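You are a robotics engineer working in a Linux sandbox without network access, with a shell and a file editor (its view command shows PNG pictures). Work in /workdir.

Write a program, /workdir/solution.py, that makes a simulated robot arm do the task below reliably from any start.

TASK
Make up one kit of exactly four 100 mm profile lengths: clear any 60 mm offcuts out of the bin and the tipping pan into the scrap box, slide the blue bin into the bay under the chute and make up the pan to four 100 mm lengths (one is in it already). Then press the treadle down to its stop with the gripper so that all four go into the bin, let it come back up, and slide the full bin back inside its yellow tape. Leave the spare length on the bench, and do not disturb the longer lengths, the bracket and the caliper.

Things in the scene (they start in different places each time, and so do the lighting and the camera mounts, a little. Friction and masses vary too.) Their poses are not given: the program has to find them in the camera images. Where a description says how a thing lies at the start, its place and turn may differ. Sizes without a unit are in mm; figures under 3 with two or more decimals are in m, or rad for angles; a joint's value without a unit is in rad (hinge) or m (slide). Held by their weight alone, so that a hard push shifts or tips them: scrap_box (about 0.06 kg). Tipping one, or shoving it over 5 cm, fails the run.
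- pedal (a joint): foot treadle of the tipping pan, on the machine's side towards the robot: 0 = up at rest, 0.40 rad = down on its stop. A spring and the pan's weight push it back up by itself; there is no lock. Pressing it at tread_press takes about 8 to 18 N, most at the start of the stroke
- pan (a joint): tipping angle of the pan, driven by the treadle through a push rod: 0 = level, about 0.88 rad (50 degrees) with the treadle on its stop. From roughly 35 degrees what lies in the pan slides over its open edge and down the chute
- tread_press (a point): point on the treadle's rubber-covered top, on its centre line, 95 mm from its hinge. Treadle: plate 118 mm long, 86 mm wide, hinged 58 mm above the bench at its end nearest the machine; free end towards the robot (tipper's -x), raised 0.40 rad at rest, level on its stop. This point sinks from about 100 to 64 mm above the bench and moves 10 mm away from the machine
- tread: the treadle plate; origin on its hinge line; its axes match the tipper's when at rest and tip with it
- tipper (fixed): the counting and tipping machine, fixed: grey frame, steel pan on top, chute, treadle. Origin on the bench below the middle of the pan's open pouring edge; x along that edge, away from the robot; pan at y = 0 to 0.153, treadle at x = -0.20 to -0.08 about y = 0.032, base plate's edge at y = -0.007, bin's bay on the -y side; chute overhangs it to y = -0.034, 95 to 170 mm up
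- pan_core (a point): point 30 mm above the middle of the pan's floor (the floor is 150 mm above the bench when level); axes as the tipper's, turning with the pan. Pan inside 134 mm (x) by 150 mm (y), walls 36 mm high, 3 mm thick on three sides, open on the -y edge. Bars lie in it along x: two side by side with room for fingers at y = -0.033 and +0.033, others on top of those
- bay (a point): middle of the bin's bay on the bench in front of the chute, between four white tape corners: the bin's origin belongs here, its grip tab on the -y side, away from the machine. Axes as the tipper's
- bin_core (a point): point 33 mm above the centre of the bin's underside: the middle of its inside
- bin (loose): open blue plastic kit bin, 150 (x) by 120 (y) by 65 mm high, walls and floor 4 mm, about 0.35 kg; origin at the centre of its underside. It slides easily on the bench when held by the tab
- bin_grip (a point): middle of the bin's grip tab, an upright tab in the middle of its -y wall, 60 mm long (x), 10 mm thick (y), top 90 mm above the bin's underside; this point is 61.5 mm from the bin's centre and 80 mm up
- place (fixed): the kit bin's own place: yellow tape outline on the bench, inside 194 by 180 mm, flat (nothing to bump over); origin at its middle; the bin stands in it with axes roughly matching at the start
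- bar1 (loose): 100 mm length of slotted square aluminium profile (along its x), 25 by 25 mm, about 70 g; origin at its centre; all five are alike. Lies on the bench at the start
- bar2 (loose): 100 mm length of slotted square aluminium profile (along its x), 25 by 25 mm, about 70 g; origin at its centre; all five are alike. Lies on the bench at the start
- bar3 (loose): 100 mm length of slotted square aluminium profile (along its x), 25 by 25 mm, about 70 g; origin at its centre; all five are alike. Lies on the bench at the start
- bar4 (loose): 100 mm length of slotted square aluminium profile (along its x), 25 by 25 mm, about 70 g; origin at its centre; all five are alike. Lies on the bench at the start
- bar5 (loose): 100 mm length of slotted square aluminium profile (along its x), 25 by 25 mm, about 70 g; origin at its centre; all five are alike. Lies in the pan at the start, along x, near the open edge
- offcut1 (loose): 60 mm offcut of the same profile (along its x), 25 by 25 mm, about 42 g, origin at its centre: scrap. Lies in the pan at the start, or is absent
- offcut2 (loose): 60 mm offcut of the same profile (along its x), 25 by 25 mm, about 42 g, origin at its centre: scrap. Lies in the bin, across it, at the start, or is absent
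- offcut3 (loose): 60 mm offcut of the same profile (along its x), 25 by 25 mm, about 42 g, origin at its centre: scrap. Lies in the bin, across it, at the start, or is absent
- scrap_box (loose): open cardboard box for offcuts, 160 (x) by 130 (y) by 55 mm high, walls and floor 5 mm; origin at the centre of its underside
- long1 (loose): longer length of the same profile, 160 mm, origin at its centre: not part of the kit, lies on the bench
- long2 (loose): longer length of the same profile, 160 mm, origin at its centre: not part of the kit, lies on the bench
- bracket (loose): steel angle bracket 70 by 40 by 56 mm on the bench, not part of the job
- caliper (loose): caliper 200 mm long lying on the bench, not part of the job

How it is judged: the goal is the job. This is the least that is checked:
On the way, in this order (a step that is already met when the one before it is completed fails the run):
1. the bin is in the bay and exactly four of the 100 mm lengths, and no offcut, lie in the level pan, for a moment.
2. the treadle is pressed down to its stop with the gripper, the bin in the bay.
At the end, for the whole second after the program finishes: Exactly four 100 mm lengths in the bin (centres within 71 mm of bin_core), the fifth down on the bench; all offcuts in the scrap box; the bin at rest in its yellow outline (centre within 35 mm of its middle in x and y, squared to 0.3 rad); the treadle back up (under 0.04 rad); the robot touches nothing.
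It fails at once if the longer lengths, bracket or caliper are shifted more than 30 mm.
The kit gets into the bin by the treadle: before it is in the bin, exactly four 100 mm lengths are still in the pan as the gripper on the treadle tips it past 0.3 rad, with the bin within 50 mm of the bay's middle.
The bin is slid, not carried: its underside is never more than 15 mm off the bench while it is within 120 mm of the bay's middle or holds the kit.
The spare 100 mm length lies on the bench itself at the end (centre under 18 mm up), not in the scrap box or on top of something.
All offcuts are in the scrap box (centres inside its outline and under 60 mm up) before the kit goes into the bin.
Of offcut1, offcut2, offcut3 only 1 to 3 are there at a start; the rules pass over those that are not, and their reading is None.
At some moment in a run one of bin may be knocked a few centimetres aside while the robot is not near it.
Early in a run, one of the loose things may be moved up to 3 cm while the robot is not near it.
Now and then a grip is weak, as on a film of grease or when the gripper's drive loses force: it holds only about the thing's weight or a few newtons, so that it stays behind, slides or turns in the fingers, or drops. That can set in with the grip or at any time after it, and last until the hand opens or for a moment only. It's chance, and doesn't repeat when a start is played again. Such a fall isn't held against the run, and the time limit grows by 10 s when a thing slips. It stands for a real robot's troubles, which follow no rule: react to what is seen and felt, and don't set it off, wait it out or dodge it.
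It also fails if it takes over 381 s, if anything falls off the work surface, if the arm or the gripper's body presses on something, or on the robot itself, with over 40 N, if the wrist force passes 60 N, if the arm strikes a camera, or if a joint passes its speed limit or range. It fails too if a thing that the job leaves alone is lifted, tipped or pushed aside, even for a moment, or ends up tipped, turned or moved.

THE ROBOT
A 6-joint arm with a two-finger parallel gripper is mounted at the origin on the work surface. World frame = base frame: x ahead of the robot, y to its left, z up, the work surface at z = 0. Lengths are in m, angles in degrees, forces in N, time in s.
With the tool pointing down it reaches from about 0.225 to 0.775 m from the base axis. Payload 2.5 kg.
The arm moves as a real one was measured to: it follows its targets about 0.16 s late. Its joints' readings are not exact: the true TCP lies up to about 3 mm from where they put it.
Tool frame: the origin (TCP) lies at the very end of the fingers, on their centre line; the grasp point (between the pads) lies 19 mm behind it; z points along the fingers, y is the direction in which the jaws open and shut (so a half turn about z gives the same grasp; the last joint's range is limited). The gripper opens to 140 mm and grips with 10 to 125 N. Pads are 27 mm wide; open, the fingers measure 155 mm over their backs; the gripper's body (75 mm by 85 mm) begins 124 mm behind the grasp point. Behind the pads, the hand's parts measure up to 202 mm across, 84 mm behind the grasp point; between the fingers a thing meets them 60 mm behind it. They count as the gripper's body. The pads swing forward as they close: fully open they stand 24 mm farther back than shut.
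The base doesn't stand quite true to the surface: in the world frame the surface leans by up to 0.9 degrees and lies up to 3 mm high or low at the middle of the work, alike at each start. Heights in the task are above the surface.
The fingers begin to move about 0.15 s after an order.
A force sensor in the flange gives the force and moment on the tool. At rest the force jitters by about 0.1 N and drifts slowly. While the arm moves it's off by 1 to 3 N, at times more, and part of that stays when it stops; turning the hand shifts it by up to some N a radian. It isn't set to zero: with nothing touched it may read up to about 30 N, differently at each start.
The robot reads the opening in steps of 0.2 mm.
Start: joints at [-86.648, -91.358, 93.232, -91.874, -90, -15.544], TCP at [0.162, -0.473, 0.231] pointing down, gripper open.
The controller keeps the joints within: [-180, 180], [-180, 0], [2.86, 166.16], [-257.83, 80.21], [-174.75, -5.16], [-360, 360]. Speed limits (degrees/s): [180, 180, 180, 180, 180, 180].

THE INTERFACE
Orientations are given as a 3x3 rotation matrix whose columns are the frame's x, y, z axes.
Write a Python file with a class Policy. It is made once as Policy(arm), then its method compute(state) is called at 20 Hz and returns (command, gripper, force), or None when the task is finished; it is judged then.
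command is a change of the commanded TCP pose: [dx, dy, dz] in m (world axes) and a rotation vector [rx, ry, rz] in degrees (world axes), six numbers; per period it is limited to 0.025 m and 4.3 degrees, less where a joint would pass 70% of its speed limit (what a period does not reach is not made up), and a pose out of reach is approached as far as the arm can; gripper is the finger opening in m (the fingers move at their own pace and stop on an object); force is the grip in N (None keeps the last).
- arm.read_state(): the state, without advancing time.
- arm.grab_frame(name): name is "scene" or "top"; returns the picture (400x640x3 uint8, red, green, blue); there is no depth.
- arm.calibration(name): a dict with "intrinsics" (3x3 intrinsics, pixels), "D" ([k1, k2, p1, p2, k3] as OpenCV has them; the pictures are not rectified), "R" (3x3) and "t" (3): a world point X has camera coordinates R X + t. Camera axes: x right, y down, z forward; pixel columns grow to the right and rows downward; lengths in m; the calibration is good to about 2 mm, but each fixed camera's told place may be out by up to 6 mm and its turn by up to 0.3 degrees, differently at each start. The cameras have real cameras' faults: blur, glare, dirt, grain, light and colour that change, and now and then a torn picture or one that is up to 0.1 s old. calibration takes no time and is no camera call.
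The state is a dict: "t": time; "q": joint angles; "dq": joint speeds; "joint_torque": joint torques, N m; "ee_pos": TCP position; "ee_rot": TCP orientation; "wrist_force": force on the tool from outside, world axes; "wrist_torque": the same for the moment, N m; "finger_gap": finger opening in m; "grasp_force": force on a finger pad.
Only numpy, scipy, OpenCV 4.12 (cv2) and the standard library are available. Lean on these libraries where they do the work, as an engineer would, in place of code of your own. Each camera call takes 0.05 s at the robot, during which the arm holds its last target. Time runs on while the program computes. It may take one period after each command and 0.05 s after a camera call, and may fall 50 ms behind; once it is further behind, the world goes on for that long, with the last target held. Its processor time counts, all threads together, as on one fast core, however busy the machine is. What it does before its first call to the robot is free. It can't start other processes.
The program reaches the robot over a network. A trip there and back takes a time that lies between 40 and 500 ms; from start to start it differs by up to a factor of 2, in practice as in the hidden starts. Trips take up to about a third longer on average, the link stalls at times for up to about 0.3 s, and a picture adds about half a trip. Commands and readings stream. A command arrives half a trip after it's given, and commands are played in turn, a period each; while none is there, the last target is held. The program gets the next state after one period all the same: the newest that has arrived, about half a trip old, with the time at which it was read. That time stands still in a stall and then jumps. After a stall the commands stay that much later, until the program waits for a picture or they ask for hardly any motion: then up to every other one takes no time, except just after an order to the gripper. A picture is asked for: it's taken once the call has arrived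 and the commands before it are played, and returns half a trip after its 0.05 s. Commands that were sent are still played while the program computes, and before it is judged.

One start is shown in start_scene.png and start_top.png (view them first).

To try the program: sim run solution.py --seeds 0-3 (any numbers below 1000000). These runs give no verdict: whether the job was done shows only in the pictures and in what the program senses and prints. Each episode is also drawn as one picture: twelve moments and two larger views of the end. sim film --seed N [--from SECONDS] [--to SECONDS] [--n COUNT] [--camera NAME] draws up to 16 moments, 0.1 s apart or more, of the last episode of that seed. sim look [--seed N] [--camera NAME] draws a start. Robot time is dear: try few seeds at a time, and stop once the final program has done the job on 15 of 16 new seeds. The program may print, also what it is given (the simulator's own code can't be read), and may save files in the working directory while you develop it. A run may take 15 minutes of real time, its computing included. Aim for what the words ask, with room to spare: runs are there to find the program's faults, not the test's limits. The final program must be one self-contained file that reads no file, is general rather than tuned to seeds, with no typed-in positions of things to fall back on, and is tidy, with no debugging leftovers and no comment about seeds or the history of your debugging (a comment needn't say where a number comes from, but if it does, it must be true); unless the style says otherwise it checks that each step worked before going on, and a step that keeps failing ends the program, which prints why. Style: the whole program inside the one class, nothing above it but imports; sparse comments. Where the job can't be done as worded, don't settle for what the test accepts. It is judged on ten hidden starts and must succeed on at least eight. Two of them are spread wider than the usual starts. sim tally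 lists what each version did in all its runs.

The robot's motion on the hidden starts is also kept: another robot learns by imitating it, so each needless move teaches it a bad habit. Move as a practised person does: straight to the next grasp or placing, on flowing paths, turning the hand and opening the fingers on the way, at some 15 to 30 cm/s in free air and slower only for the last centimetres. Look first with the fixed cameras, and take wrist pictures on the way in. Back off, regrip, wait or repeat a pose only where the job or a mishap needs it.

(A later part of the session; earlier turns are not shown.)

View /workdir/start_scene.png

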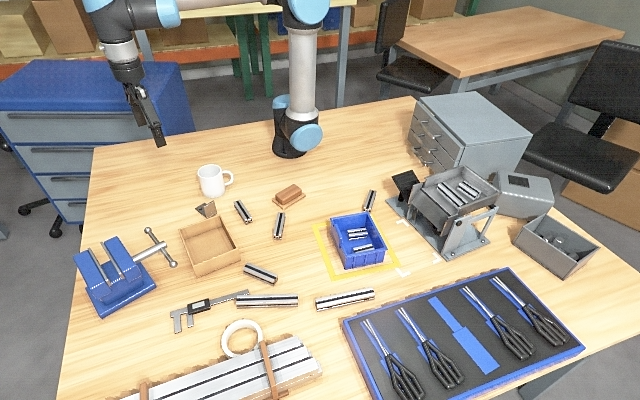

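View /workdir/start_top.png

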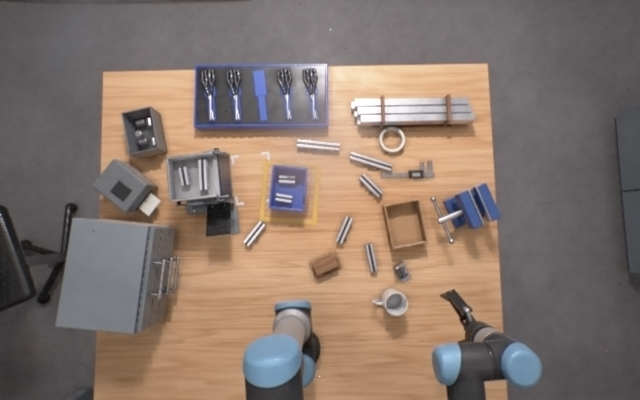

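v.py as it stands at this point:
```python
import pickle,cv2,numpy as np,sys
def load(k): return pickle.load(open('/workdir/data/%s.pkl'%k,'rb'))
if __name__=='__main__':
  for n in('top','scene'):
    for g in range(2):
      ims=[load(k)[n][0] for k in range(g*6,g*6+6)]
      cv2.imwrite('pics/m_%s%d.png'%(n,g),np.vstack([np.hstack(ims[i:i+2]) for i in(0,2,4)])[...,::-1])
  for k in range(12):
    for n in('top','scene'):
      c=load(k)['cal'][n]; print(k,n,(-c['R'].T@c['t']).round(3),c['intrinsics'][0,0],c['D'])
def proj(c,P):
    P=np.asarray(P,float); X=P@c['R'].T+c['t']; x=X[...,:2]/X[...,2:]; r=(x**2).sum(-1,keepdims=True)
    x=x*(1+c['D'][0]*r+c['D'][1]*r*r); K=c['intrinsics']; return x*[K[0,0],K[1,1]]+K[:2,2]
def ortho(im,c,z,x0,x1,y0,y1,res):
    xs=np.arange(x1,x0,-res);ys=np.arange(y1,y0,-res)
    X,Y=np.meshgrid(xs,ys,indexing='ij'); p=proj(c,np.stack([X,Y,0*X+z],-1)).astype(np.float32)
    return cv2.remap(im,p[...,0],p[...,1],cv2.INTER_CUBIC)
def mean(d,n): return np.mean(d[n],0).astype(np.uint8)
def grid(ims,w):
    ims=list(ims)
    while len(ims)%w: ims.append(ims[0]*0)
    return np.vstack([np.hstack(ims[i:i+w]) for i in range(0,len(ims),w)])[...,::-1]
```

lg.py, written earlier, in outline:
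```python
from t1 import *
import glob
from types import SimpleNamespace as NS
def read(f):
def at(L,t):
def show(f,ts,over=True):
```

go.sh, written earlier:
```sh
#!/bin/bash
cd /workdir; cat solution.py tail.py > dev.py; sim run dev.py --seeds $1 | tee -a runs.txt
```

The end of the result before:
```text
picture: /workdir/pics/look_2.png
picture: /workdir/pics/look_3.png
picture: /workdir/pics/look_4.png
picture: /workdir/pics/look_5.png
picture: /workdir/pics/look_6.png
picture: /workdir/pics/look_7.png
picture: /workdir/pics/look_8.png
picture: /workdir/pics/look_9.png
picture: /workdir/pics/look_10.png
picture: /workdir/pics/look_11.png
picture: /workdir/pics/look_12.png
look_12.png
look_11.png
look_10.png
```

```bash
cd /workdir && export OPENBLAS_NUM_THREADS=1; python3 - <<'EOF'
from v import *
f=lambda im: (lambda g:(g-g.mean())/g.std())((lambda g:cv2.GaussianBlur(g,(0,0),2)-cv2.GaussianBlur(g,(0,0),8))(cv2.resize(im,(640,400)).mean(2)))
D={k:f(load(k)['top'][0]) for k in range(36,68)}
for i,s in enumerate([43,44,45,46,47,54,55,56,57,58,59]):
    a=f(cv2.imread('pics/look_%d.png'%(i+2)));k=max(D,key=lambda k:(D[k]*a).mean());print(s,k,round((D[k]*a).mean(),2))
EOF
```

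```text
43 42 0.99
44 43 1.0
45 41 0.98
46 44 1.0
47 46 1.0
54 52 1.0
55 53 1.0
56 55 1.0
57 54 1.0
58 56 1.0
59 57 1.0
```

```bash
cd /workdir && export OPENBLAS_NUM_THREADS=1; ./go.sh 19,44,55,56
```

```text
seed 19: ran (71.64 s, 1.58 s of it while the program computed)
  peaks (forces smoothed over 0.04 s; joint_speed as a share of its limit): {'wrist_N': 29.1, 'joint_speed': 0.38}
  printed:
    log /workdir/log/run_22071_4720.pkl
    0.7 move_part ('bin', 0.06, [0.628, -0.043, 1.404]) cal [ 0. -0.]
      11.8 lost [('bench', 0.16, [0.727, 0.014, 1.866])]
      11.8 survey True box60 pan60 ben100 ben100 ben100 ben100 pan100 ben160 ben160
      11.8 bin moved [44. 33. 50.]
    11.8 move_part ('pan', 0.06, [0.566, 0.341, 0.017]) cal [-6.4 -5.2]
    22.6 move_part ('bench', 0.1, [0.539, 0.174, 0.103]) cal [-7.2 -5.4]
    30.3 move_part ('bench', 0.1, [0.445, -0.103, 2.092]) cal [-7.2 -5.4]
        placed err [-2.  -0.6]
    38.4 move_part ('bench', 0.1, [0.701, -0.172, 0.441]) cal [-7.3 -6. ]
        placed err [-1. -0.]
    47.2 slide_bin  cal [-7.4 -6. ]
        placed err [-1.  0.]
    53.9 tip_pan  cal [-7.2 -6. ]
        bay True [-2.  3. 16.]
        stop True 0.0605 2.5 17.3
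    61.9 slide_bin  cal [-7.2 -6. ]
      70.0 lost []
      70.0 survey True box60 box60 ben100 ben160 ben160
    Done: the kit is in the bin and the bin is in its place.
seed 44: ran (69.98 s, 1.73 s of it while the program computed)
  peaks (forces smoothed over 0.04 s; joint_speed as a share of its limit): {'wrist_N': 23.78, 'joint_speed': 0.46}
  printed:
    log /workdir/log/run_22071_3847.pkl
    0.7 move_part ('bin', 0.06, [0.633, 0.024, 1.678]) cal [0. 0.]
    11.9 move_part ('pan', 0.1, [0.594, 0.345, 2.06]) cal [-6.1 -3.5]
      20.1 lost [('bench', 0.1, [0.456, 0.019, 1.738])]
      20.1 survey True box60 ben100 ben100 ben100 ben100 pan100 ben160 ben160
      20.1 bin moved [-25. -34. -18.]
    20.1 move_part ('bench', 0.1, [0.515, 0.173, 2.897]) cal [-6.2 -3.8]
        placed err [-4.  -2.1]
      24.4 pan 0.1 [0.597 0.303 0.13 ] [-4. -3. 14.]
    28.0 move_part ('bench', 0.1, [0.539, -0.206, 1.591]) cal [-6.2 -3.8]
        placed err [-3.   0.3]
    37.0 move_part ('bench', 0.1, [0.456, 0.019, 1.737]) cal [-6.5 -4.2]
        placed err [-1.  -2.9]
    45.1 slide_bin  cal [-6.5 -4.2]
        placed err [-5.  -1.2]
      50.2 pan 0.1 [0.587 0.365 0.13 ] [-5. -2. -6.]
    52.4 tip_pan  cal [-6.2 -3.9]
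        bay True [-3. -5. 24.]
        stop True 0.0605 2.7 16.2
    60.6 slide_bin  cal [-6.2 -3.9]
      68.2 lost []
      68.2 survey True box60 ben100 ben160 ben160
    Done: the kit is in the bin and the bin is in its place.
seed 55: stopped at 11.42 s: the force at the wrist passed 60 N (11.42 s, 0.92 s of it while the program computed)
  peaks (forces smoothed over 0.04 s; joint_speed as a share of its limit): {'wrist_N': 64.46, 'joint_speed': 0.33}
  printed:
    log /workdir/log/run_22071_0398.pkl
    0.7 move_part ('bin', 0.06, [0.63, 0.009, 1.787]) cal [ 0. -0.]
seed 56: ran (73.91 s, 1.56 s of it while the program computed)
  peaks (forces smoothed over 0.04 s; joint_speed as a share of its limit): {'wrist_N': 33.05, 'joint_speed': 0.34}
  printed:
    log /workdir/log/run_22072_8500.pkl
    0.6 move_part ('bin', 0.06, [0.562, -0.08, 1.546]) cal [0. 0.]
      4.9 lost [('bench', 0.1, [0.557, -0.361, 1.54])]
      4.9 survey True bin60 pan60 ben100 ben100 ben100 ben100 pan100 ben160 ben160
      4.9 bench 0.1 [ 0.557 -0.361  1.54 ] [ -1. -25.   0.]
      11.8 box moved [ 2. -7. 24.]
    11.8 move_part ('pan', 0.06, [0.54, 0.297, 0.471]) cal [-2.1  1.8]
    22.6 move_part ('bench', 0.1, [0.455, 0.124, 0.179]) cal [-2.4  1.6]
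    30.9 move_part ('bench', 0.1, [0.392, -0.205, 0.177]) cal [-2.4  1.6]
        placed err [2.  1.6]
    39.8 move_part ('bench', 0.1, [0.434, -0.342, 0.578]) cal [-3.2  1.2]
        placed err [ 1.  -0.2]
    49.3 slide_bin  cal [-3.3  1.2]
        placed err [2.  0.2]
    56.2 tip_pan  cal [-3.2  0.9]
        bay True [-0. -7. 24.]
        stop True 0.0606 2.4 16.8
    64.1 slide_bin  cal [-3.2  0.9]
      72.2 lost []
      72.2 survey True box60 box60 ben100 ben160 ben160
    Done: the kit is in the bin and the bin is in its place.
seed 19 drawn, picture: /workdir/pics/film_115_19.png
seed 44 drawn, picture: /workdir/pics/film_115_44.png
seed 55 drawn, picture: /workdir/pics/film_115_55.png
seed 56 drawn, picture: /workdir/pics/film_115_56.png
4 run
```

```bash
cd /workdir && export OPENBLAS_NUM_THREADS=1; python3 lg.py tr 22071_0398 9.5 12 2; python3 lg.py ov 22071_0398 0 7; sim film --seed 55 --from 10.8 --to 11.4 --n 4 --camera scene;  python3 lg.py tr 22071_4720 25.5 30.4 3
```

View /workdir/pics/a.png

View /workdir/pics/film_115_55.png

```text
9.53 [518.9 213.  247. ] [593.3  85.6 207.8] [-0.5  7.6  6.3] [-0.    0.02 -0.14] [-1.48  0.    0.  ] [ 0. -0.] 0 24.3 12.7
9.63 [504.9 237.1 247. ] [586.7  96.4 214.7] [0.1 7.4 7. ] [ 0.03  0.05 -0.15] [-1.49  0.    0.  ] [-0. -0.] 0 24.3 12.7
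9.72 [490.9 261.1 247. ] [577.5 112.8 224.6] [-0.8  8.8  7.9] [ 0.09  0.09 -0.15] [-1.51  0.    0.  ] [-0. -0.] 0 24.3 12.7
9.72 [476.9 285.2 247. ] [577.5 112.8 224.6] [-0.8  8.8  7.9] [ 0.09  0.09 -0.15] [-1.52  0.    0.  ] [-0. -0.] 0 24.3 12.7
9.93 [462.9 309.2 247. ] [552.3 156.8 241.3] [-0.1  8.   7.3] [ 0.16  0.11 -0.12] [-1.53  0.    0.  ] [ 0. -0.] 0 24.3 12.7
10.03 [448.9 333.3 247. ] [538.6 180.4 244.8] [-0.4  9.7  7.5] [ 0.18  0.11 -0.12] [-1.55  0.    0.  ] [0. 0.] 0 24.3 12.7
10.13 [435.  357.3 247. ] [523.5 206.3 246.4] [0.3 7.6 8.8] [ 0.19  0.13 -0.13] [-1.56  0.    0.  ] [0. 0.] 0 24.3 12.7
10.21 [421.  381.4 246.6] [513.  224.3 246.8] [-0.2  8.9  6.6] [ 0.16  0.1  -0.12] [-1.58  0.    0.  ] [0. 0.] 0 24.3 12.7
10.33 [408.2 403.3 244.3] [495.6 254.3 246.9] [-1.   9.6  6.1] [ 0.18  0.12 -0.09] [-1.59  0.    0.  ] [-0. -0.] 0 24.3 12.7
10.43 [399.2 418.7 239.4] [482.8 276.4 247. ] [-2.1  7.6  6.5] [ 0.17  0.09 -0.1 ] [-1.6  0.   0. ] [-0. -0.] 0 24.3 12.7
10.52 [394.4 427.  228.1] [469.9 298.4 247. ] [0.5 8.  8.6] [ 0.22  0.11 -0.12] [-1.6  0.   0. ] [-0. -0.] 0 24.3 12.7
10.58 [390.  434.5 208.5] [460.6 314.4 247. ] [-2.   9.   7.5] [ 0.2   0.1  -0.09] [-1.61  0.    0.  ] [-0. -0.] 0 24.3 12.7
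10.73 [385.3 442.7 182.9] [439.7 350.4 246.9] [0.9 8.1 6.2] [ 0.21  0.1  -0.1 ] [-1.61  0.    0.  ] [-0. -0.] 0 24.3 12.7
10.81 [380.9 450.2 156.3] [429.3 368.4 246.7] [-1.   8.9  7.6] [ 0.21  0.11 -0.09] [-1.62  0.    0.  ] [0. 0.] 0 24.3 12.7
10.93 [377.5 456.1 129.1] [413.2 395.9 244.5] [-1.9  7.9  8.5] [ 0.31  0.16 -0.07] [-1.62  0.    0.  ] [0. 0.] 0 24.3 12.7
11.03 [375.2 460.1 101.5] [403.5 412.3 239.8] [-0.9 10.7  9.6] [ 0.32  0.16 -0.08] [-1.62  0.    0.  ] [0. 0.] 0 24.3 12.7
11.12 [374.1 462.   74.3] [397.9 421.8 231.7] [-1.4 10.4  9.9] [ 0.26  0.13 -0.08] [-1.63  0.    0.  ] [0. 0.] 0 24.3 12.7
11.22 [374.  462.1  53.1] [392.5 431.6 213.9] [-1.7  8.   8.2] [ 0.22  0.09 -0.04] [-1.63  0.    0.  ] [0. 0.] 0 24.3 12.7
0.725
7.9833
picture: /workdir/pics/part_5_55.png
25.52 [532.9 164.1  25.2] [535.6 133.  131.1] [ -5.5 -12.9  13.9] [-0.09 -0.18 -0.01] [-1.47  0.   -0.25] [-0.02  0.24] 123 122.9 0.0
25.68 [532.6 166.1  16.8] [535.4 146.8  91.9] [ -5.9 -13.4  13.2] [-0.19 -0.16 -0.02] [-1.47  0.   -0.25] [-0.03  0.25] 123 122.9 0.0
25.83 [532.4 167.8  10.2] [534.2 156.4  55.5] [ -4.5 -14.   13.5] [-0.2  -0.16 -0.01] [-1.47  0.   -0.25] [-0.03  0.25] 123 122.9 0.0
25.98 [532.3 169.3   3.9] [533.  162.6  31. ] [ -5.1 -12.   13.5] [-0.2  -0.14  0.01] [-1.47  0.   -0.25] [-0.03  0.25] 106 122.9 0.0
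26.12 [532.2 169.5   3. ] [532.7 165.4  19.6] [ -5.3 -12.3  13.3] [-0.18 -0.15 -0.01] [-1.47 -0.   -0.25] [-0.03  0.25] 0 122.9 0.0
27.07 [532. 167.  11.] [532.4 169.5   3.1] [ -4.1 -13.   15.6] [-0.11 -0.16 -0.04] [-1.47  0.   -0.25] [-0.03  0.25] 0 99.5 11.4
27.26 [531.4 161.2  34.4] [532.4 169.5   3.1] [ -3.9 -13.1  15.3] [-0.11 -0.18 -0.03] [-1.47  0.   -0.25] [-0.03  0.25] 0 99.5 11.4
27.40 [531.1 158.6  73.1] [531.9 168.9   4.8] [ -4.9 -12.4  11.7] [-0.26 -0.14 -0.  ] [-1.47  0.   -0.25] [-0.03  0.25] 0 99.5 11.3
27.56 [531.1 158.3 115.1] [531.5 165.5  15.9] [ -3.8 -12.3  11. ] [-0.31 -0.16 -0.01] [-1.47  0.   -0.25] [-0.03  0.25] 0 99.5 11.3
27.71 [531.1 158.3 157.1] [531.4 161.   41.5] [ -3.9 -13.4  11.7] [-0.35 -0.16  0.02] [-1.47  0.   -0.25] [-0.03  0.25] 0 99.5 11.3
27.85 [531.2 159.1 199. ] [531.7 158.9  77.1] [ -5.6 -12.9  12.4] [-0.32 -0.16 -0.  ] [-1.47  0.   -0.25] [-0.03  0.25] 0 99.5 11.3
28.00 [532.  163.5 230.6] [531.8 158.4 118.4] [ -4.2 -13.   12.5] [-0.29 -0.15  0.01] [-1.47  0.   -0.25] [-0.03  0.25] 0 99.5 11.3
28.16 [534.7 178.1 243.2] [531.9 158.4 162.6] [ -4.4 -13.5  11.2] [-0.28 -0.15  0.  ] [-1.49  0.   -0.25] [-0.03  0.25] 0 99.5 11.3
28.31 [540.5 210.  246.8] [532.2 159.7 201. ] [ -4.9 -14.4  13.4] [-0.29 -0.14 -0.01] [-1.52  0.   -0.25] [-0.02  0.25] 0 99.5 11.3
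28.46 [547.4 247.3 243.4] [532.9 165.1 228.3] [ -5.  -14.   13.8] [-0.36 -0.14  0.  ] [-1.56  0.   -0.25] [-0.02  0.25] 0 99.5 11.3
28.60 [550.8 265.8 226.3] [535.6 180.3 240.9] [ -4.4 -14.2  12.2] [-0.41 -0.14 -0.02] [-1.57  0.   -0.25] [-0.02  0.25] 0 99.5 11.3
28.74 [551.2 268.  203.4] [540.9 208.7 245.5] [ -4.4 -15.2  13.5] [-0.3  -0.13  0.  ] [-1.58  0.   -0.25] [-0.01  0.25] 0 99.5 11.3
28.90 [551.2 268.  194. ] [547.2 243.5 241.4] [ -4.7 -10.3  14.1] [-0.1  -0.16 -0.04] [-1.58  0.   -0.25] [-0.    0.25] 0 99.5 11.3
29.03 [551.2 268.  187.3] [550.2 260.9 227.2] [ -4.8 -11.9  13. ] [-0.1  -0.15 -0.02] [-1.58  0.   -0.25] [-0.    0.25] 0 99.5 11.3
29.20 [551.2 268.  180.6] [550.9 267.  205.6] [ -5.8 -12.3  12.3] [-0.29 -0.13 -0.02] [-1.58  0.   -0.25] [0.   0.25] 0 99.5 11.3
29.33 [551.2 268.  179.5] [551.1 267.7 195.8] [ -4.8 -12.2  12.5] [-0.29 -0.12 -0.05] [-1.58 -0.   -0.25] [0.   0.25] 0 99.5 11.2
29.48 [551.2 268.  179.5] [551.1 267.9 188.3] [ -4.8 -12.9  12.8] [-0.28 -0.11 -0.02] [-1.58 -0.   -0.25] [0.   0.25] 113 99.5 11.2
```

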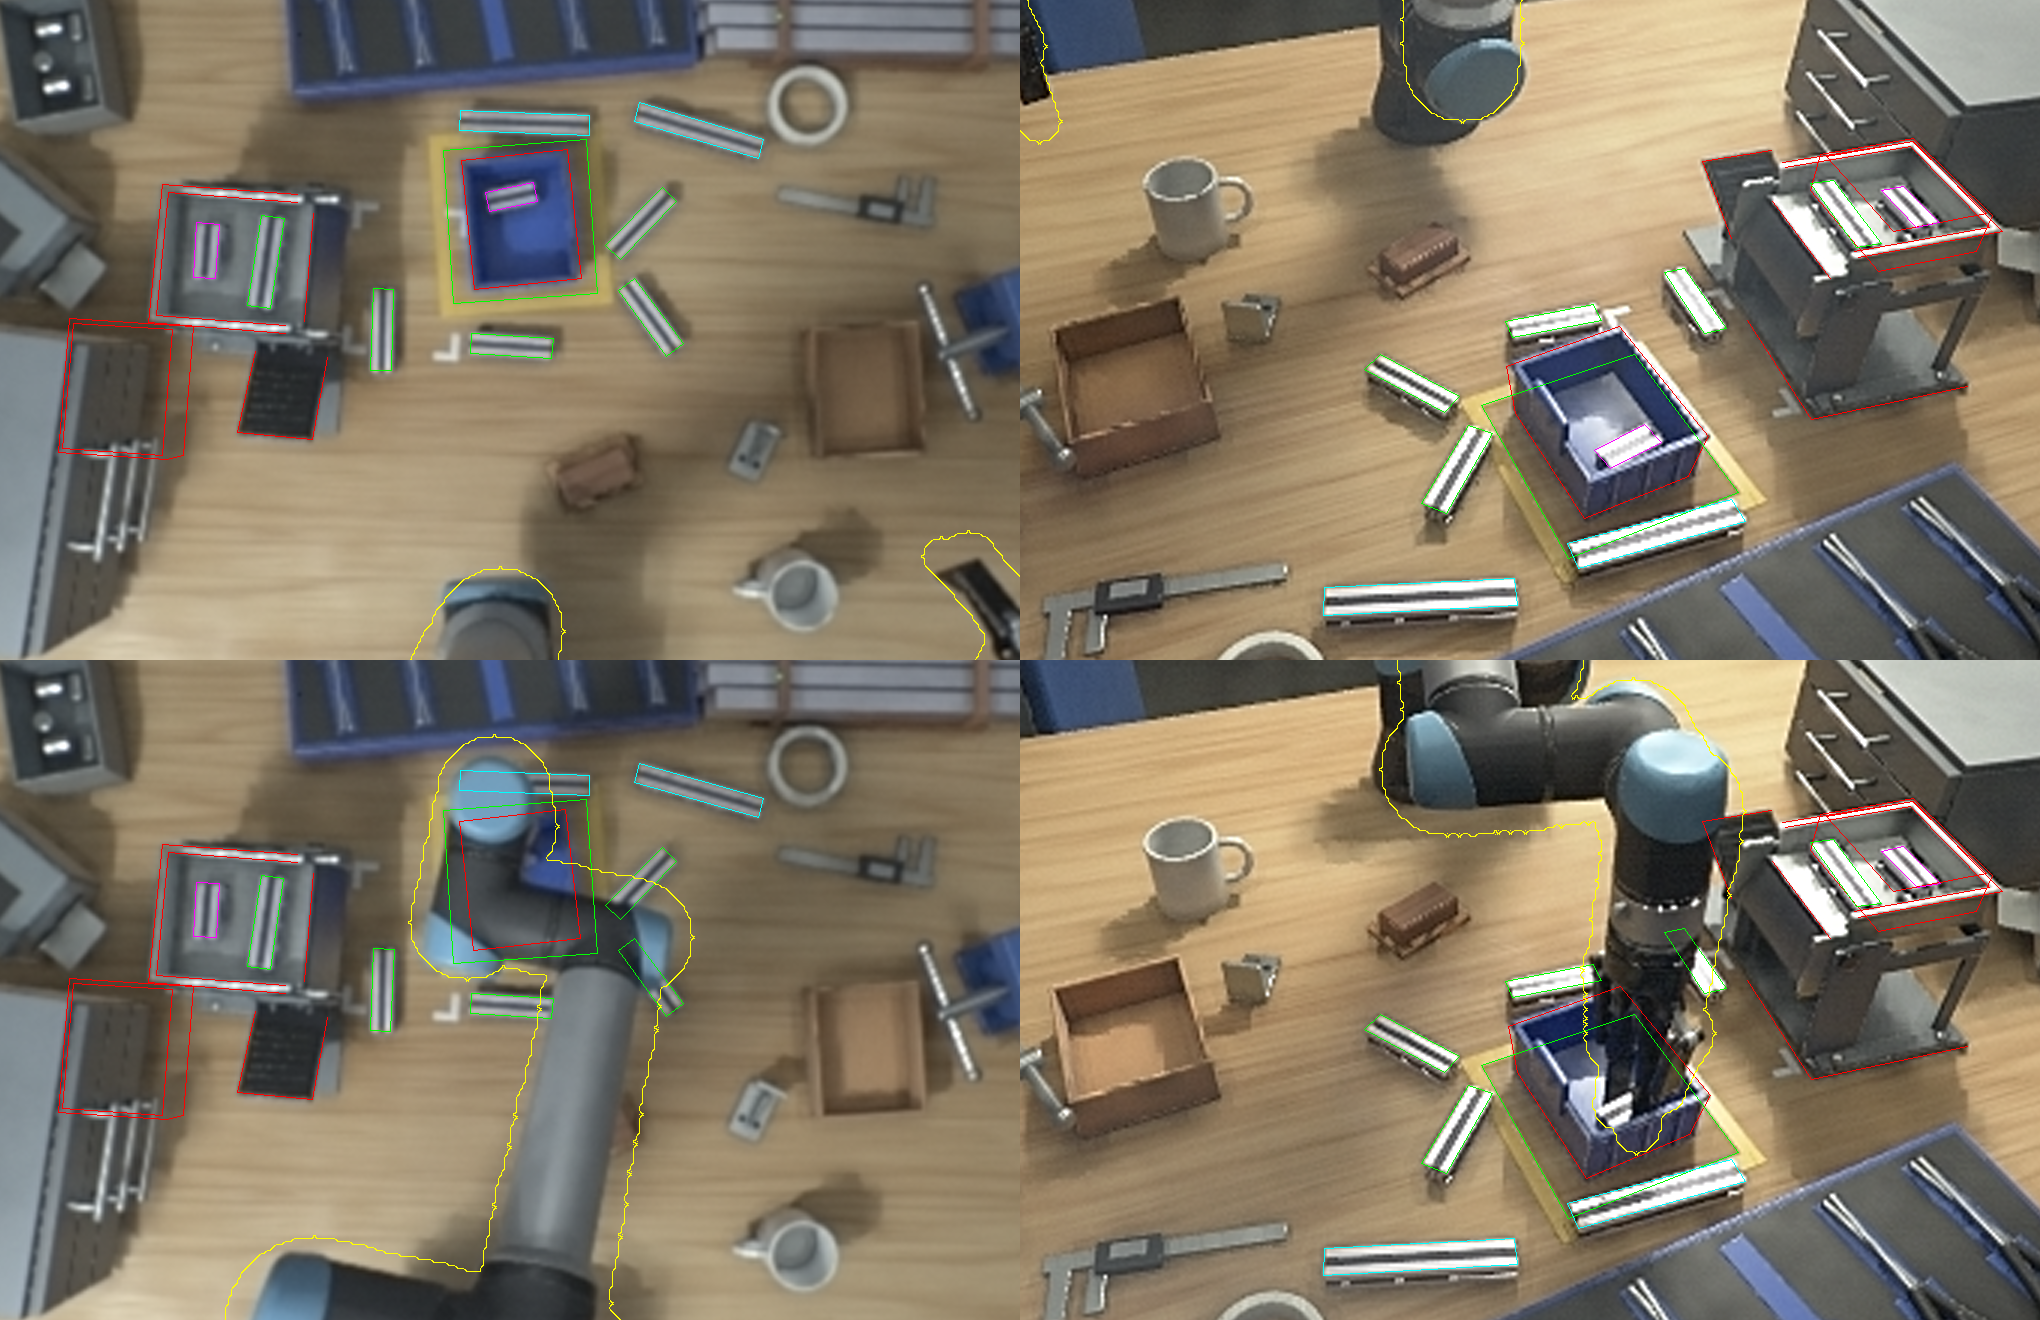

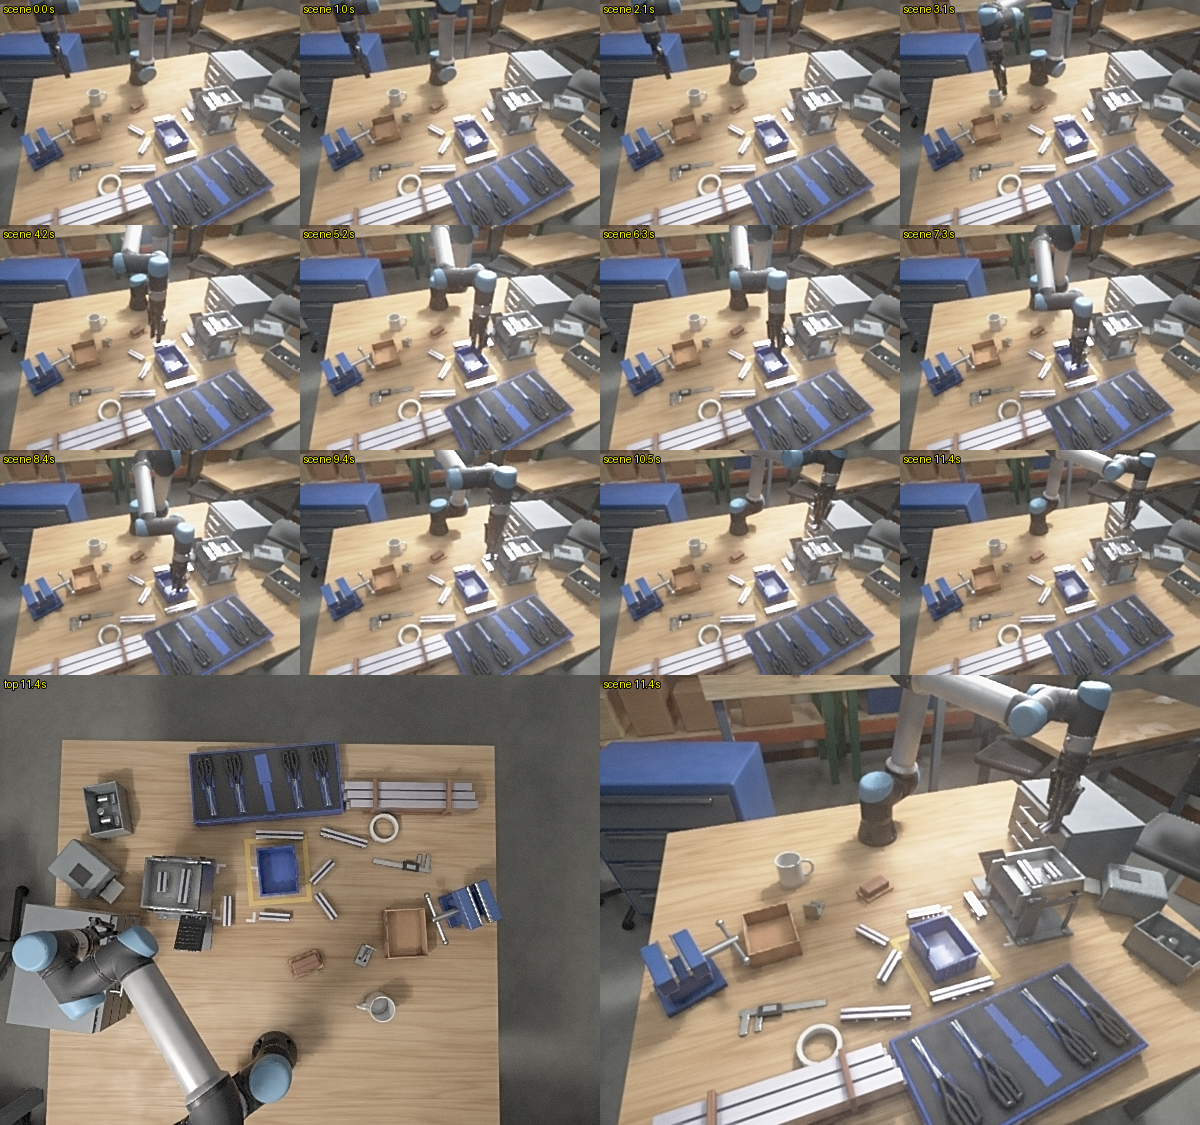

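```bash
cd /workdir && export OPENBLAS_NUM_THREADS=1; cat > t28.py <<'EOF'
from lg import *
import os
np.set_printoptions(precision=2,suppress=True,linewidth=220)
def arms():
    for k in range(len(os.listdir('data'))): yield k,Arm(load(k))
    L=read('22071_0398');p={x[1]:x[2] for x in [x for x in L if x[0]=='pic'][:2]};yield 's55',Arm({'cal':L[0][1],'st':L[0][2],'top':[p['top']],'scene':[p['scene']]})
if __name__=='__main__':
 for k,a in arms():
    P=Policy(a);P.first_look();del P.frames['box']
    cams=[P.top,P.scene];floor=P.grid(*[np.linspace(-.05,.05,9)]*2,[.03])[None]
    rims=P.rectangles(cams,.078,.063,.055,np.arange(-1.5,1.6,.125),P.COLOUR,40)
    out=[]
    for i,r in enumerate(rims):
        if np.percentile(P.blueness(P.put(floor,r)),60)>.17 or P.holder(np.r_[r[:2],.055])!='bench': continue
        sc=[P.edge_scorer('box',c,r)[0] for c in cams];p,v=P.climb(lambda q:np.mean([s(q) for s in sc],0),r,.005)
        b=[np.median(P.sample(c.colour,P.project(c,P.put(floor,p)))@P.BLUE)-c.wood for c in cams]
        out.append((v,i,p,b,[s(p[None])[0] for s in sc]))
        if len(out)==8:break
    out.sort(key=lambda o:-o[0]);b=out[0];o=[x for x in out if P.distance(x[2],b[2])>.04][:1]
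    print(k,*['| %.2f #%d %s blue %s sc %s'%(x[0],x[1],x[2],np.array(x[3]),np.array(x[4])) for x in [b]+o],'wood %.2f %.2f'%(P.top.wood,P.scene.wood))
EOF
python3 t28.py
```

```text
0 | 1.43 #3 [ 0.42 -0.45  0.11] blue [-0.14 -0.11] sc [1.05 1.81] | 1.18 #10 [ 0.38  0.4  -0.05] blue [0.09 0.4 ] sc [0.78 1.58] wood -0.27 -0.40
1 | 1.35 #8 [ 0.51 -0.36  0.13] blue [-0.11 -0.13] sc [0.99 1.7 ] | 1.26 #9 [0.4  0.46 0.11] blue [0.07 0.36] sc [0.71 1.82] wood -0.26 -0.30
2 | 1.55 #6 [ 0.47 -0.4  -0.05] blue [-0.06 -0.05] sc [1.31 1.78] | 1.37 #13 [ 0.43  0.35 -1.55] blue [0.01 0.42] sc [0.93 1.8 ] wood -0.30 -0.44
3 | 1.60 #1 [ 0.53 -0.43 -0.2 ] blue [-0.08 -0.06] sc [1.31 1.88] | 1.55 #4 [ 0.44  0.46 -0.06] blue [0.12 0.48] sc [0.88 2.21] wood -0.41 -0.49
4 | 1.70 #0 [ 0.47 -0.43  0.09] blue [-0.07 -0.03] sc [1.56 1.84] | 1.03 #9 [0.51 0.4  1.43] blue [-0.02  0.38] sc [0.81 1.24] wood -0.38 -0.32
5 | 1.56 #1 [ 0.4  -0.47  0.17] blue [-0.14 -0.14] sc [0.97 2.14] | 1.16 #24 [ 0.8  -0.26 -0.01] blue [-0.01  0.05] sc [0.85 1.46] wood -0.15 -0.42
6 | 1.81 #0 [ 0.41 -0.4  -0.04] blue [-0.1  -0.09] sc [1.51 2.11] | 1.22 #6 [ 0.4  -0.03  0.05] blue [0.03 0.49] sc [1.09 1.35] wood -0.40 -0.36
7 | 1.61 #7 [ 0.41 -0.42  0.15] blue [-0.04 -0.04] sc [1.53 1.69] | 1.09 #13 [ 0.8  -0.26 -0.01] blue [0.07 0.12] sc [0.85 1.34] wood -0.41 -0.42
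8 | 1.88 #0 [ 0.53 -0.41 -0.02] blue [-0.11 -0.15] sc [1.72 2.05] | 1.30 #6 [ 0.68 -0.06 -0.04] blue [-0.02 -0.08] sc [1.22 1.37] wood -0.34 -0.30
9 | 1.70 #0 [ 0.39 -0.32  0.02] blue [-0.17 -0.11] sc [1.25 2.15] | 1.11 #31 [ 0.49 -0.12  1.46] blue [-0.05  0.05] sc [0.79 1.42] wood -0.25 -0.45
10 | 1.76 #0 [ 0.4  -0.36 -0.15] blue [-0.07 -0.02] sc [1.57 1.95] | 1.09 #28 [0.41 0.35 1.41] blue [0.04 0.38] sc [1.08 1.1 ] wood -0.39 -0.36
11 | 1.53 #1 [ 0.39 -0.47  0.2 ] blue [-0.02 -0.06] sc [0.94 2.11] | 1.07 #16 [ 0.81 -0.24  1.54] blue [-0.13  0.03] sc [0.73 1.41] wood -0.16 -0.46
12 | 1.45 #2 [ 0.47 -0.44  0.21] blue [-0.08 -0.05] sc [1.38 1.52] | 1.03 #20 [ 0.77 -0.23  1.28] blue [ 0.03 -0.  ] sc [0.99 1.08] wood -0.32 -0.38
13 | 1.43 #4 [ 0.38 -0.45  0.2 ] blue [-0.06 -0.06] sc [1.37 1.48] | 1.09 #22 [ 0.37  0.36 -1.57] blue [0.02 0.43] sc [0.72 1.47] wood -0.26 -0.47
14 | 1.46 #0 [ 0.52 -0.43  0.01] blue [-0.11 -0.12] sc [1.29 1.63] | 1.21 #9 [0.48 0.4  0.01] blue [0.02 0.34] sc [0.97 1.45] wood -0.26 -0.34
15 | 1.48 #0 [ 0.39 -0.45  0.2 ] blue [-0.04 -0.06] sc [1.49 1.47] | 1.03 #8 [ 0.52 -0.38 -1.48] blue [-0.    0.01] sc [1.05 1.  ] wood -0.44 -0.29
16 | 1.34 #4 [ 0.53 -0.44 -0.18] blue [-0.16  0.01] sc [1.16 1.53] | 1.22 #21 [ 0.68  0.01 -1.51] blue [-0.02  0.01] sc [1.21 1.24] wood -0.25 -0.29
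17 | 1.90 #0 [ 0.43 -0.44 -0.08] blue [-0.06 -0.03] sc [1.75 2.06] | 0.91 #9 [ 0.46 -0.38  1.44] blue [-0.05 -0.  ] sc [0.82 1.01] wood -0.24 -0.46
18 | 1.68 #0 [ 0.41 -0.37  0.11] blue [-0.   -0.05] sc [1.39 1.98] | 1.18 #13 [ 0.46 -0.36  0.14] blue [ 0.01 -0.1 ] sc [0.76 1.59] wood -0.37 -0.43
19 | 1.27 #8 [ 0.48 -0.34 -0.2 ] blue [-0.04 -0.  ] sc [1.44 1.11] | 0.94 #11 [0.41 0.38 1.48] blue [0.04 0.27] sc [0.92 0.96] wood -0.44 -0.20
20 | 1.47 #17 [ 0.46 -0.46  0.09] blue [-0.1  -0.09] sc [1.2  1.73] | 1.29 #24 [0.4  0.44 0.03] blue [0.03 0.48] sc [0.72 1.86] wood -0.32 -0.41
21 | 1.52 #0 [ 0.56 -0.31 -0.01] blue [-0.04 -0.08] sc [1.46 1.58] | 1.17 #5 [0.51 0.36 1.47] blue [0.01 0.48] sc [1.   1.34] wood -0.42 -0.48
22 | 1.50 #1 [ 0.46 -0.39 -0.08] blue [-0.15 -0.12] sc [1.15 1.86] | 1.27 #21 [ 0.51  0.42 -0.02] blue [0.03 0.46] sc [0.64 1.9 ] wood -0.43 -0.39
23 | 1.53 #0 [ 0.52 -0.4  -0.15] blue [-0.04 -0.04] sc [1.52 1.53] | 1.13 #7 [ 0.56 -0.41 -0.17] blue [-0.01 -0.04] sc [0.99 1.27] wood -0.35 -0.36
24 | 1.63 #1 [ 0.46 -0.42  0.1 ] blue [-0.08 -0.08] sc [1.35 1.92] | 1.13 #16 [0.44 0.38 0.02] blue [0.01 0.41] sc [1.14 1.12] wood -0.21 -0.30
25 | 1.58 #0 [ 0.52 -0.33  0.08] blue [-0.07 -0.09] sc [1.61 1.55] | 1.07 #9 [ 0.44  0.44 -1.65] blue [0.05 0.46] sc [0.79 1.35] wood -0.38 -0.43
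26 | 1.38 #2 [ 0.48 -0.44 -0.12] blue [-0.11 -0.17] sc [1.56 1.2 ] | 1.12 #23 [ 0.46  0.38 -0.03] blue [-0.02  0.36] sc [0.87 1.37] wood -0.45 -0.34
27 | 1.41 #1 [ 0.51 -0.4  -0.12] blue [-0.11 -0.01] sc [1.38 1.45] | 1.02 #4 [ 0.43  0.41 -0.05] blue [0.02 0.4 ] sc [0.82 1.23] wood -0.49 -0.35
28 | 1.73 #0 [ 0.53 -0.38  0.1 ] blue [-0.05 -0.04] sc [1.68 1.79] | 1.40 #7 [ 0.57 -0.38  0.1 ] blue [-0.05 -0.04] sc [1.27 1.54] wood -0.28 -0.40
29 | 1.85 #0 [ 0.44 -0.45 -0.05] blue [-0.07 -0.07] sc [1.48 2.22] | 1.10 #12 [ 0.65 -0.05 -0.04] blue [-0.08 -0.07] sc [0.87 1.33] wood -0.34 -0.37
30 | 1.39 #6 [ 0.4  -0.47  0.18] blue [-0.15 -0.13] sc [0.89 1.9 ] | 0.98 #7 [0.5  0.36 1.53] blue [0.08 0.37] sc [0.58 1.39] wood -0.18 -0.35
31 | 1.42 #5 [ 0.46 -0.39 -0.18] blue [-0.08 -0.06] sc [1.31 1.52] | 1.41 #8 [ 0.4   0.45 -0.07] blue [0.06 0.38] sc [0.82 2.01] wood -0.42 -0.33
32 | 1.65 #0 [ 0.39 -0.45  0.01] blue [-0.06 -0.07] sc [1.71 1.6 ] | 1.18 #15 [0.37 0.39 0.08] blue [0.04 0.5 ] sc [1.02 1.35] wood -0.52 -0.46
33 | 1.54 #1 [ 0.49 -0.44  0.08] blue [-0.13 -0.11] sc [1.3  1.79] | 1.17 #7 [0.42 0.36 0.  ] blue [-0.    0.35] sc [0.89 1.45] wood -0.31 -0.29
34 | 1.41 #8 [ 0.36 -0.46 -0.07] blue [-0.08 -0.07] sc [1.41 1.41] | 1.11 #26 [ 0.43  0.41 -0.01] blue [0.04 0.51] sc [0.96 1.26] wood -0.34 -0.47
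35 | 1.59 #1 [ 0.54 -0.44  0.13] blue [-0.14 -0.16] sc [1.26 1.92] | 1.28 #5 [0.53 0.35 0.04] blue [0.04 0.46] sc [0.52 2.04] wood -0.29 -0.55
36 | 1.36 #3 [ 0.52 -0.43 -0.06] blue [-0.   -0.09] sc [1.12 1.61] | 1.04 #16 [ 0.46 -0.08  0.02] blue [0.03 1.13] sc [0.81 1.27] wood -0.31 -0.43
37 | 1.60 #1 [ 0.4  -0.3  -0.13] blue [-0.1  -0.07] sc [1.33 1.86] | 1.43 #19 [ 0.43  0.43 -0.12] blue [0.1  0.39] sc [0.78 2.08] wood -0.30 -0.35
38 | 1.52 #0 [ 0.52 -0.35 -0.12] blue [-0.05 -0.  ] sc [1.69 1.35] | 1.23 #11 [ 0.48 -0.35 -0.11] blue [-0.05 -0.02] sc [1.54 0.92] wood -0.35 -0.37
39 | 1.51 #0 [ 0.54 -0.44  0.08] blue [-0.1  -0.05] sc [1.49 1.53] | 1.08 #23 [ 0.58 -0.44  0.1 ] blue [-0.08 -0.05] sc [0.89 1.26] wood -0.17 -0.40
40 | 1.64 #26 [ 0.49 -0.4  -0.14] blue [ 0.01 -0.04] sc [1.67 1.61] | 1.15 #9 [ 0.54 -0.42 -0.17] blue [ 0.01 -0.04] sc [1.   1.29] wood -0.36 -0.43
41 | 1.69 #1 [ 0.51 -0.43  0.11] blue [-0.15 -0.23] sc [1.33 2.06] | 1.37 #15 [ 0.5   0.35 -1.5 ] blue [-0.03  0.36] sc [1.07 1.67] wood -0.32 -0.31
42 | 1.28 #1 [ 0.52 -0.43 -0.19] blue [-0.11 -0.13] sc [1.18 1.38] | 1.14 #9 [0.38 0.43 0.03] blue [0.05 0.32] sc [0.94 1.34] wood -0.38 -0.30
43 | 1.25 #1 [ 0.43 -0.35 -0.08] blue [-0.12 -0.06] sc [1.1  1.39] | 1.10 #12 [ 0.77 -0.33 -0.01] blue [0.07 0.03] sc [0.93 1.28] wood -0.27 -0.39
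44 | 1.68 #1 [ 0.48 -0.4  -0.09] blue [-0.08 -0.13] sc [1.22 2.14] | 1.22 #13 [ 0.52 -0.41 -0.1 ] blue [-0.08 -0.14] sc [0.89 1.55] wood -0.30 -0.45
45 | 1.51 #0 [ 0.47 -0.43 -0.14] blue [-0.05 -0.04] sc [1.41 1.61] | 1.21 #35 [ 0.77 -0.26 -0.03] blue [-0.01 -0.  ] sc [1.02 1.41] wood -0.34 -0.41
46 | 1.40 #2 [ 0.52 -0.33 -0.17] blue [-0.08 -0.08] sc [1.27 1.54] | 1.07 #15 [ 0.72  0.06 -0.05] blue [0.14 0.06] sc [0.8  1.34] wood -0.34 -0.43
47 | 1.52 #0 [ 0.4  -0.39 -0.12] blue [-0.15 -0.14] sc [1.31 1.73] | 1.10 #4 [ 0.76 -0.4   1.58] blue [-0.03  0.01] sc [0.81 1.4 ] wood -0.48 -0.25
48 | 1.82 #0 [ 0.56 -0.34 -0.01] blue [-0.09 -0.07] sc [1.8  1.84] | 1.21 #11 [ 0.61 -0.34 -0.13] blue [-0.09 -0.08] sc [1.02 1.4 ] wood -0.29 -0.43
49 | 1.71 #0 [ 0.48 -0.33 -0.04] blue [-0.11 -0.15] sc [1.65 1.78] | 1.45 #7 [ 0.39  0.48 -0.11] blue [0.18 0.31] sc [1.09 1.82] wood -0.60 -0.24
50 | 1.69 #2 [ 0.38 -0.41  0.08] blue [-0.04 -0.1 ] sc [1.42 1.95] | 1.28 #20 [ 0.43 -0.4   0.08] blue [-0.02 -0.16] sc [0.81 1.74] wood -0.29 -0.43
51 | 1.60 #0 [ 0.56 -0.45 -0.07] blue [-0.1 -0.1] sc [1.28 1.91] | 1.31 #3 [ 0.6  -0.46 -0.05] blue [-0.1 -0.1] sc [1.1  1.53] wood -0.44 -0.34
52 | 1.71 #1 [ 0.39 -0.36  0.  ] blue [-0.17 -0.11] sc [1.35 2.08] | 1.41 #7 [ 0.43 -0.36 -0.02] blue [-0.16 -0.11] sc [1.39 1.43] wood -0.30 -0.33
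53 | 1.49 #7 [ 0.39  0.48 -0.05] blue [0.17 0.34] sc [0.95 2.03] | 1.42 #17 [ 0.4  -0.42  0.07] blue [-0.11 -0.17] sc [1.11 1.73] wood -0.31 -0.34
54 | 1.62 #3 [ 0.53 -0.38  0.05] blue [-0.16 -0.2 ] sc [1.16 2.07] | 1.49 #16 [ 0.37  0.42 -0.03] blue [0.1  0.35] sc [0.83 2.14] wood -0.36 -0.33
55 | 1.23 #0 [ 0.38 -0.47  0.03] blue [-0.24 -0.09] sc [1.32 1.14] | 0.96 #14 [0.4  0.42 0.05] blue [-0.13  0.22] sc [0.41 1.51] wood -0.22 -0.16
56 | 1.80 #0 [ 0.39 -0.41 -0.11] blue [-0.1 -0.1] sc [1.49 2.11] | 1.25 #2 [ 0.34  0.39 -0.05] blue [-0.01  0.42] sc [1.  1.5] wood -0.40 -0.38
57 | 1.48 #1 [ 0.48 -0.43 -0.15] blue [-0.09 -0.08] sc [1.36 1.6 ] | 1.23 #38 [ 0.78 -0.33  1.58] blue [0.08 0.03] sc [0.96 1.49] wood -0.35 -0.43
58 | 1.27 #6 [ 0.48 -0.45  0.08] blue [-0.05 -0.09] sc [1.19 1.35] | 0.99 #24 [ 0.77 -0.26  0.01] blue [0.07 0.01] sc [0.53 1.44] wood -0.22 -0.39
59 | 1.60 #0 [ 0.52 -0.41 -0.18] blue [-0.   -0.02] sc [1.4  1.79] | 1.19 #12 [ 0.57 -0.42 -0.21] blue [-0.01 -0.01] sc [0.98 1.4 ] wood -0.34 -0.39
60 | 1.48 #4 [ 0.49 -0.44 -0.07] blue [-0.09 -0.09] sc [1.22 1.74] | 1.11 #11 [ 0.74 -0.4   1.6 ] blue [ 0.01 -0.04] sc [0.83 1.38] wood -0.36 -0.08
61 | 1.42 #9 [ 0.39 -0.46 -0.16] blue [-0.12 -0.13] sc [1.39 1.45] | 1.29 #3 [0.39 0.34 0.06] blue [0.03 0.49] sc [0.99 1.6 ] wood -0.39 -0.41
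62 | 1.73 #0 [ 0.4  -0.3  -0.15] blue [-0.06 -0.09] sc [1.78 1.68] | 1.35 #4 [ 0.45 -0.31 -0.1 ] blue [-0.05 -0.09] sc [1.25 1.44] wood -0.28 -0.47
63 | 1.28 #5 [ 0.5  -0.43 -0.09] blue [-0.14 -0.08] sc [0.97 1.58] | 1.08 #19 [ 0.44  0.46 -0.06] blue [0.03 0.3 ] sc [0.59 1.57] wood -0.30 -0.12
64 | 1.71 #0 [ 0.5  -0.38 -0.13] blue [-0.08 -0.12] sc [1.25 2.17] | 1.20 #20 [ 0.46 -0.09 -0.01] blue [-0.04  1.07] sc [0.99 1.42] wood -0.28 -0.39
65 | 1.52 #0 [ 0.52 -0.3  -0.15] blue [-0.11 -0.08] sc [1.38 1.66] | 1.40 #9 [ 0.48  0.33 -0.11] blue [0.02 0.38] sc [0.82 1.99] wood -0.34 -0.36
66 | 1.75 #0 [ 0.39 -0.45  0.15] blue [-0.07 -0.03] sc [1.53 1.97] | 1.09 #16 [ 0.44 -0.45  0.18] blue [-0.08 -0.14] sc [0.79 1.38] wood -0.34 -0.32
67 | 1.47 #4 [ 0.41 -0.46  0.14] blue [-0.1  -0.09] sc [1.48 1.46] | 1.12 #27 [ 0.77 -0.25 -0.09] blue [0.01 0.01] sc [1.01 1.22] wood -0.29 -0.40
s55 | 1.49 #7 [ 0.39  0.48 -0.05] blue [0.17 0.34] sc [0.95 2.03] | 1.42 #17 [ 0.4  -0.42  0.07] blue [-0.11 -0.17] sc [1.11 1.73] wood -0.31 -0.34
```

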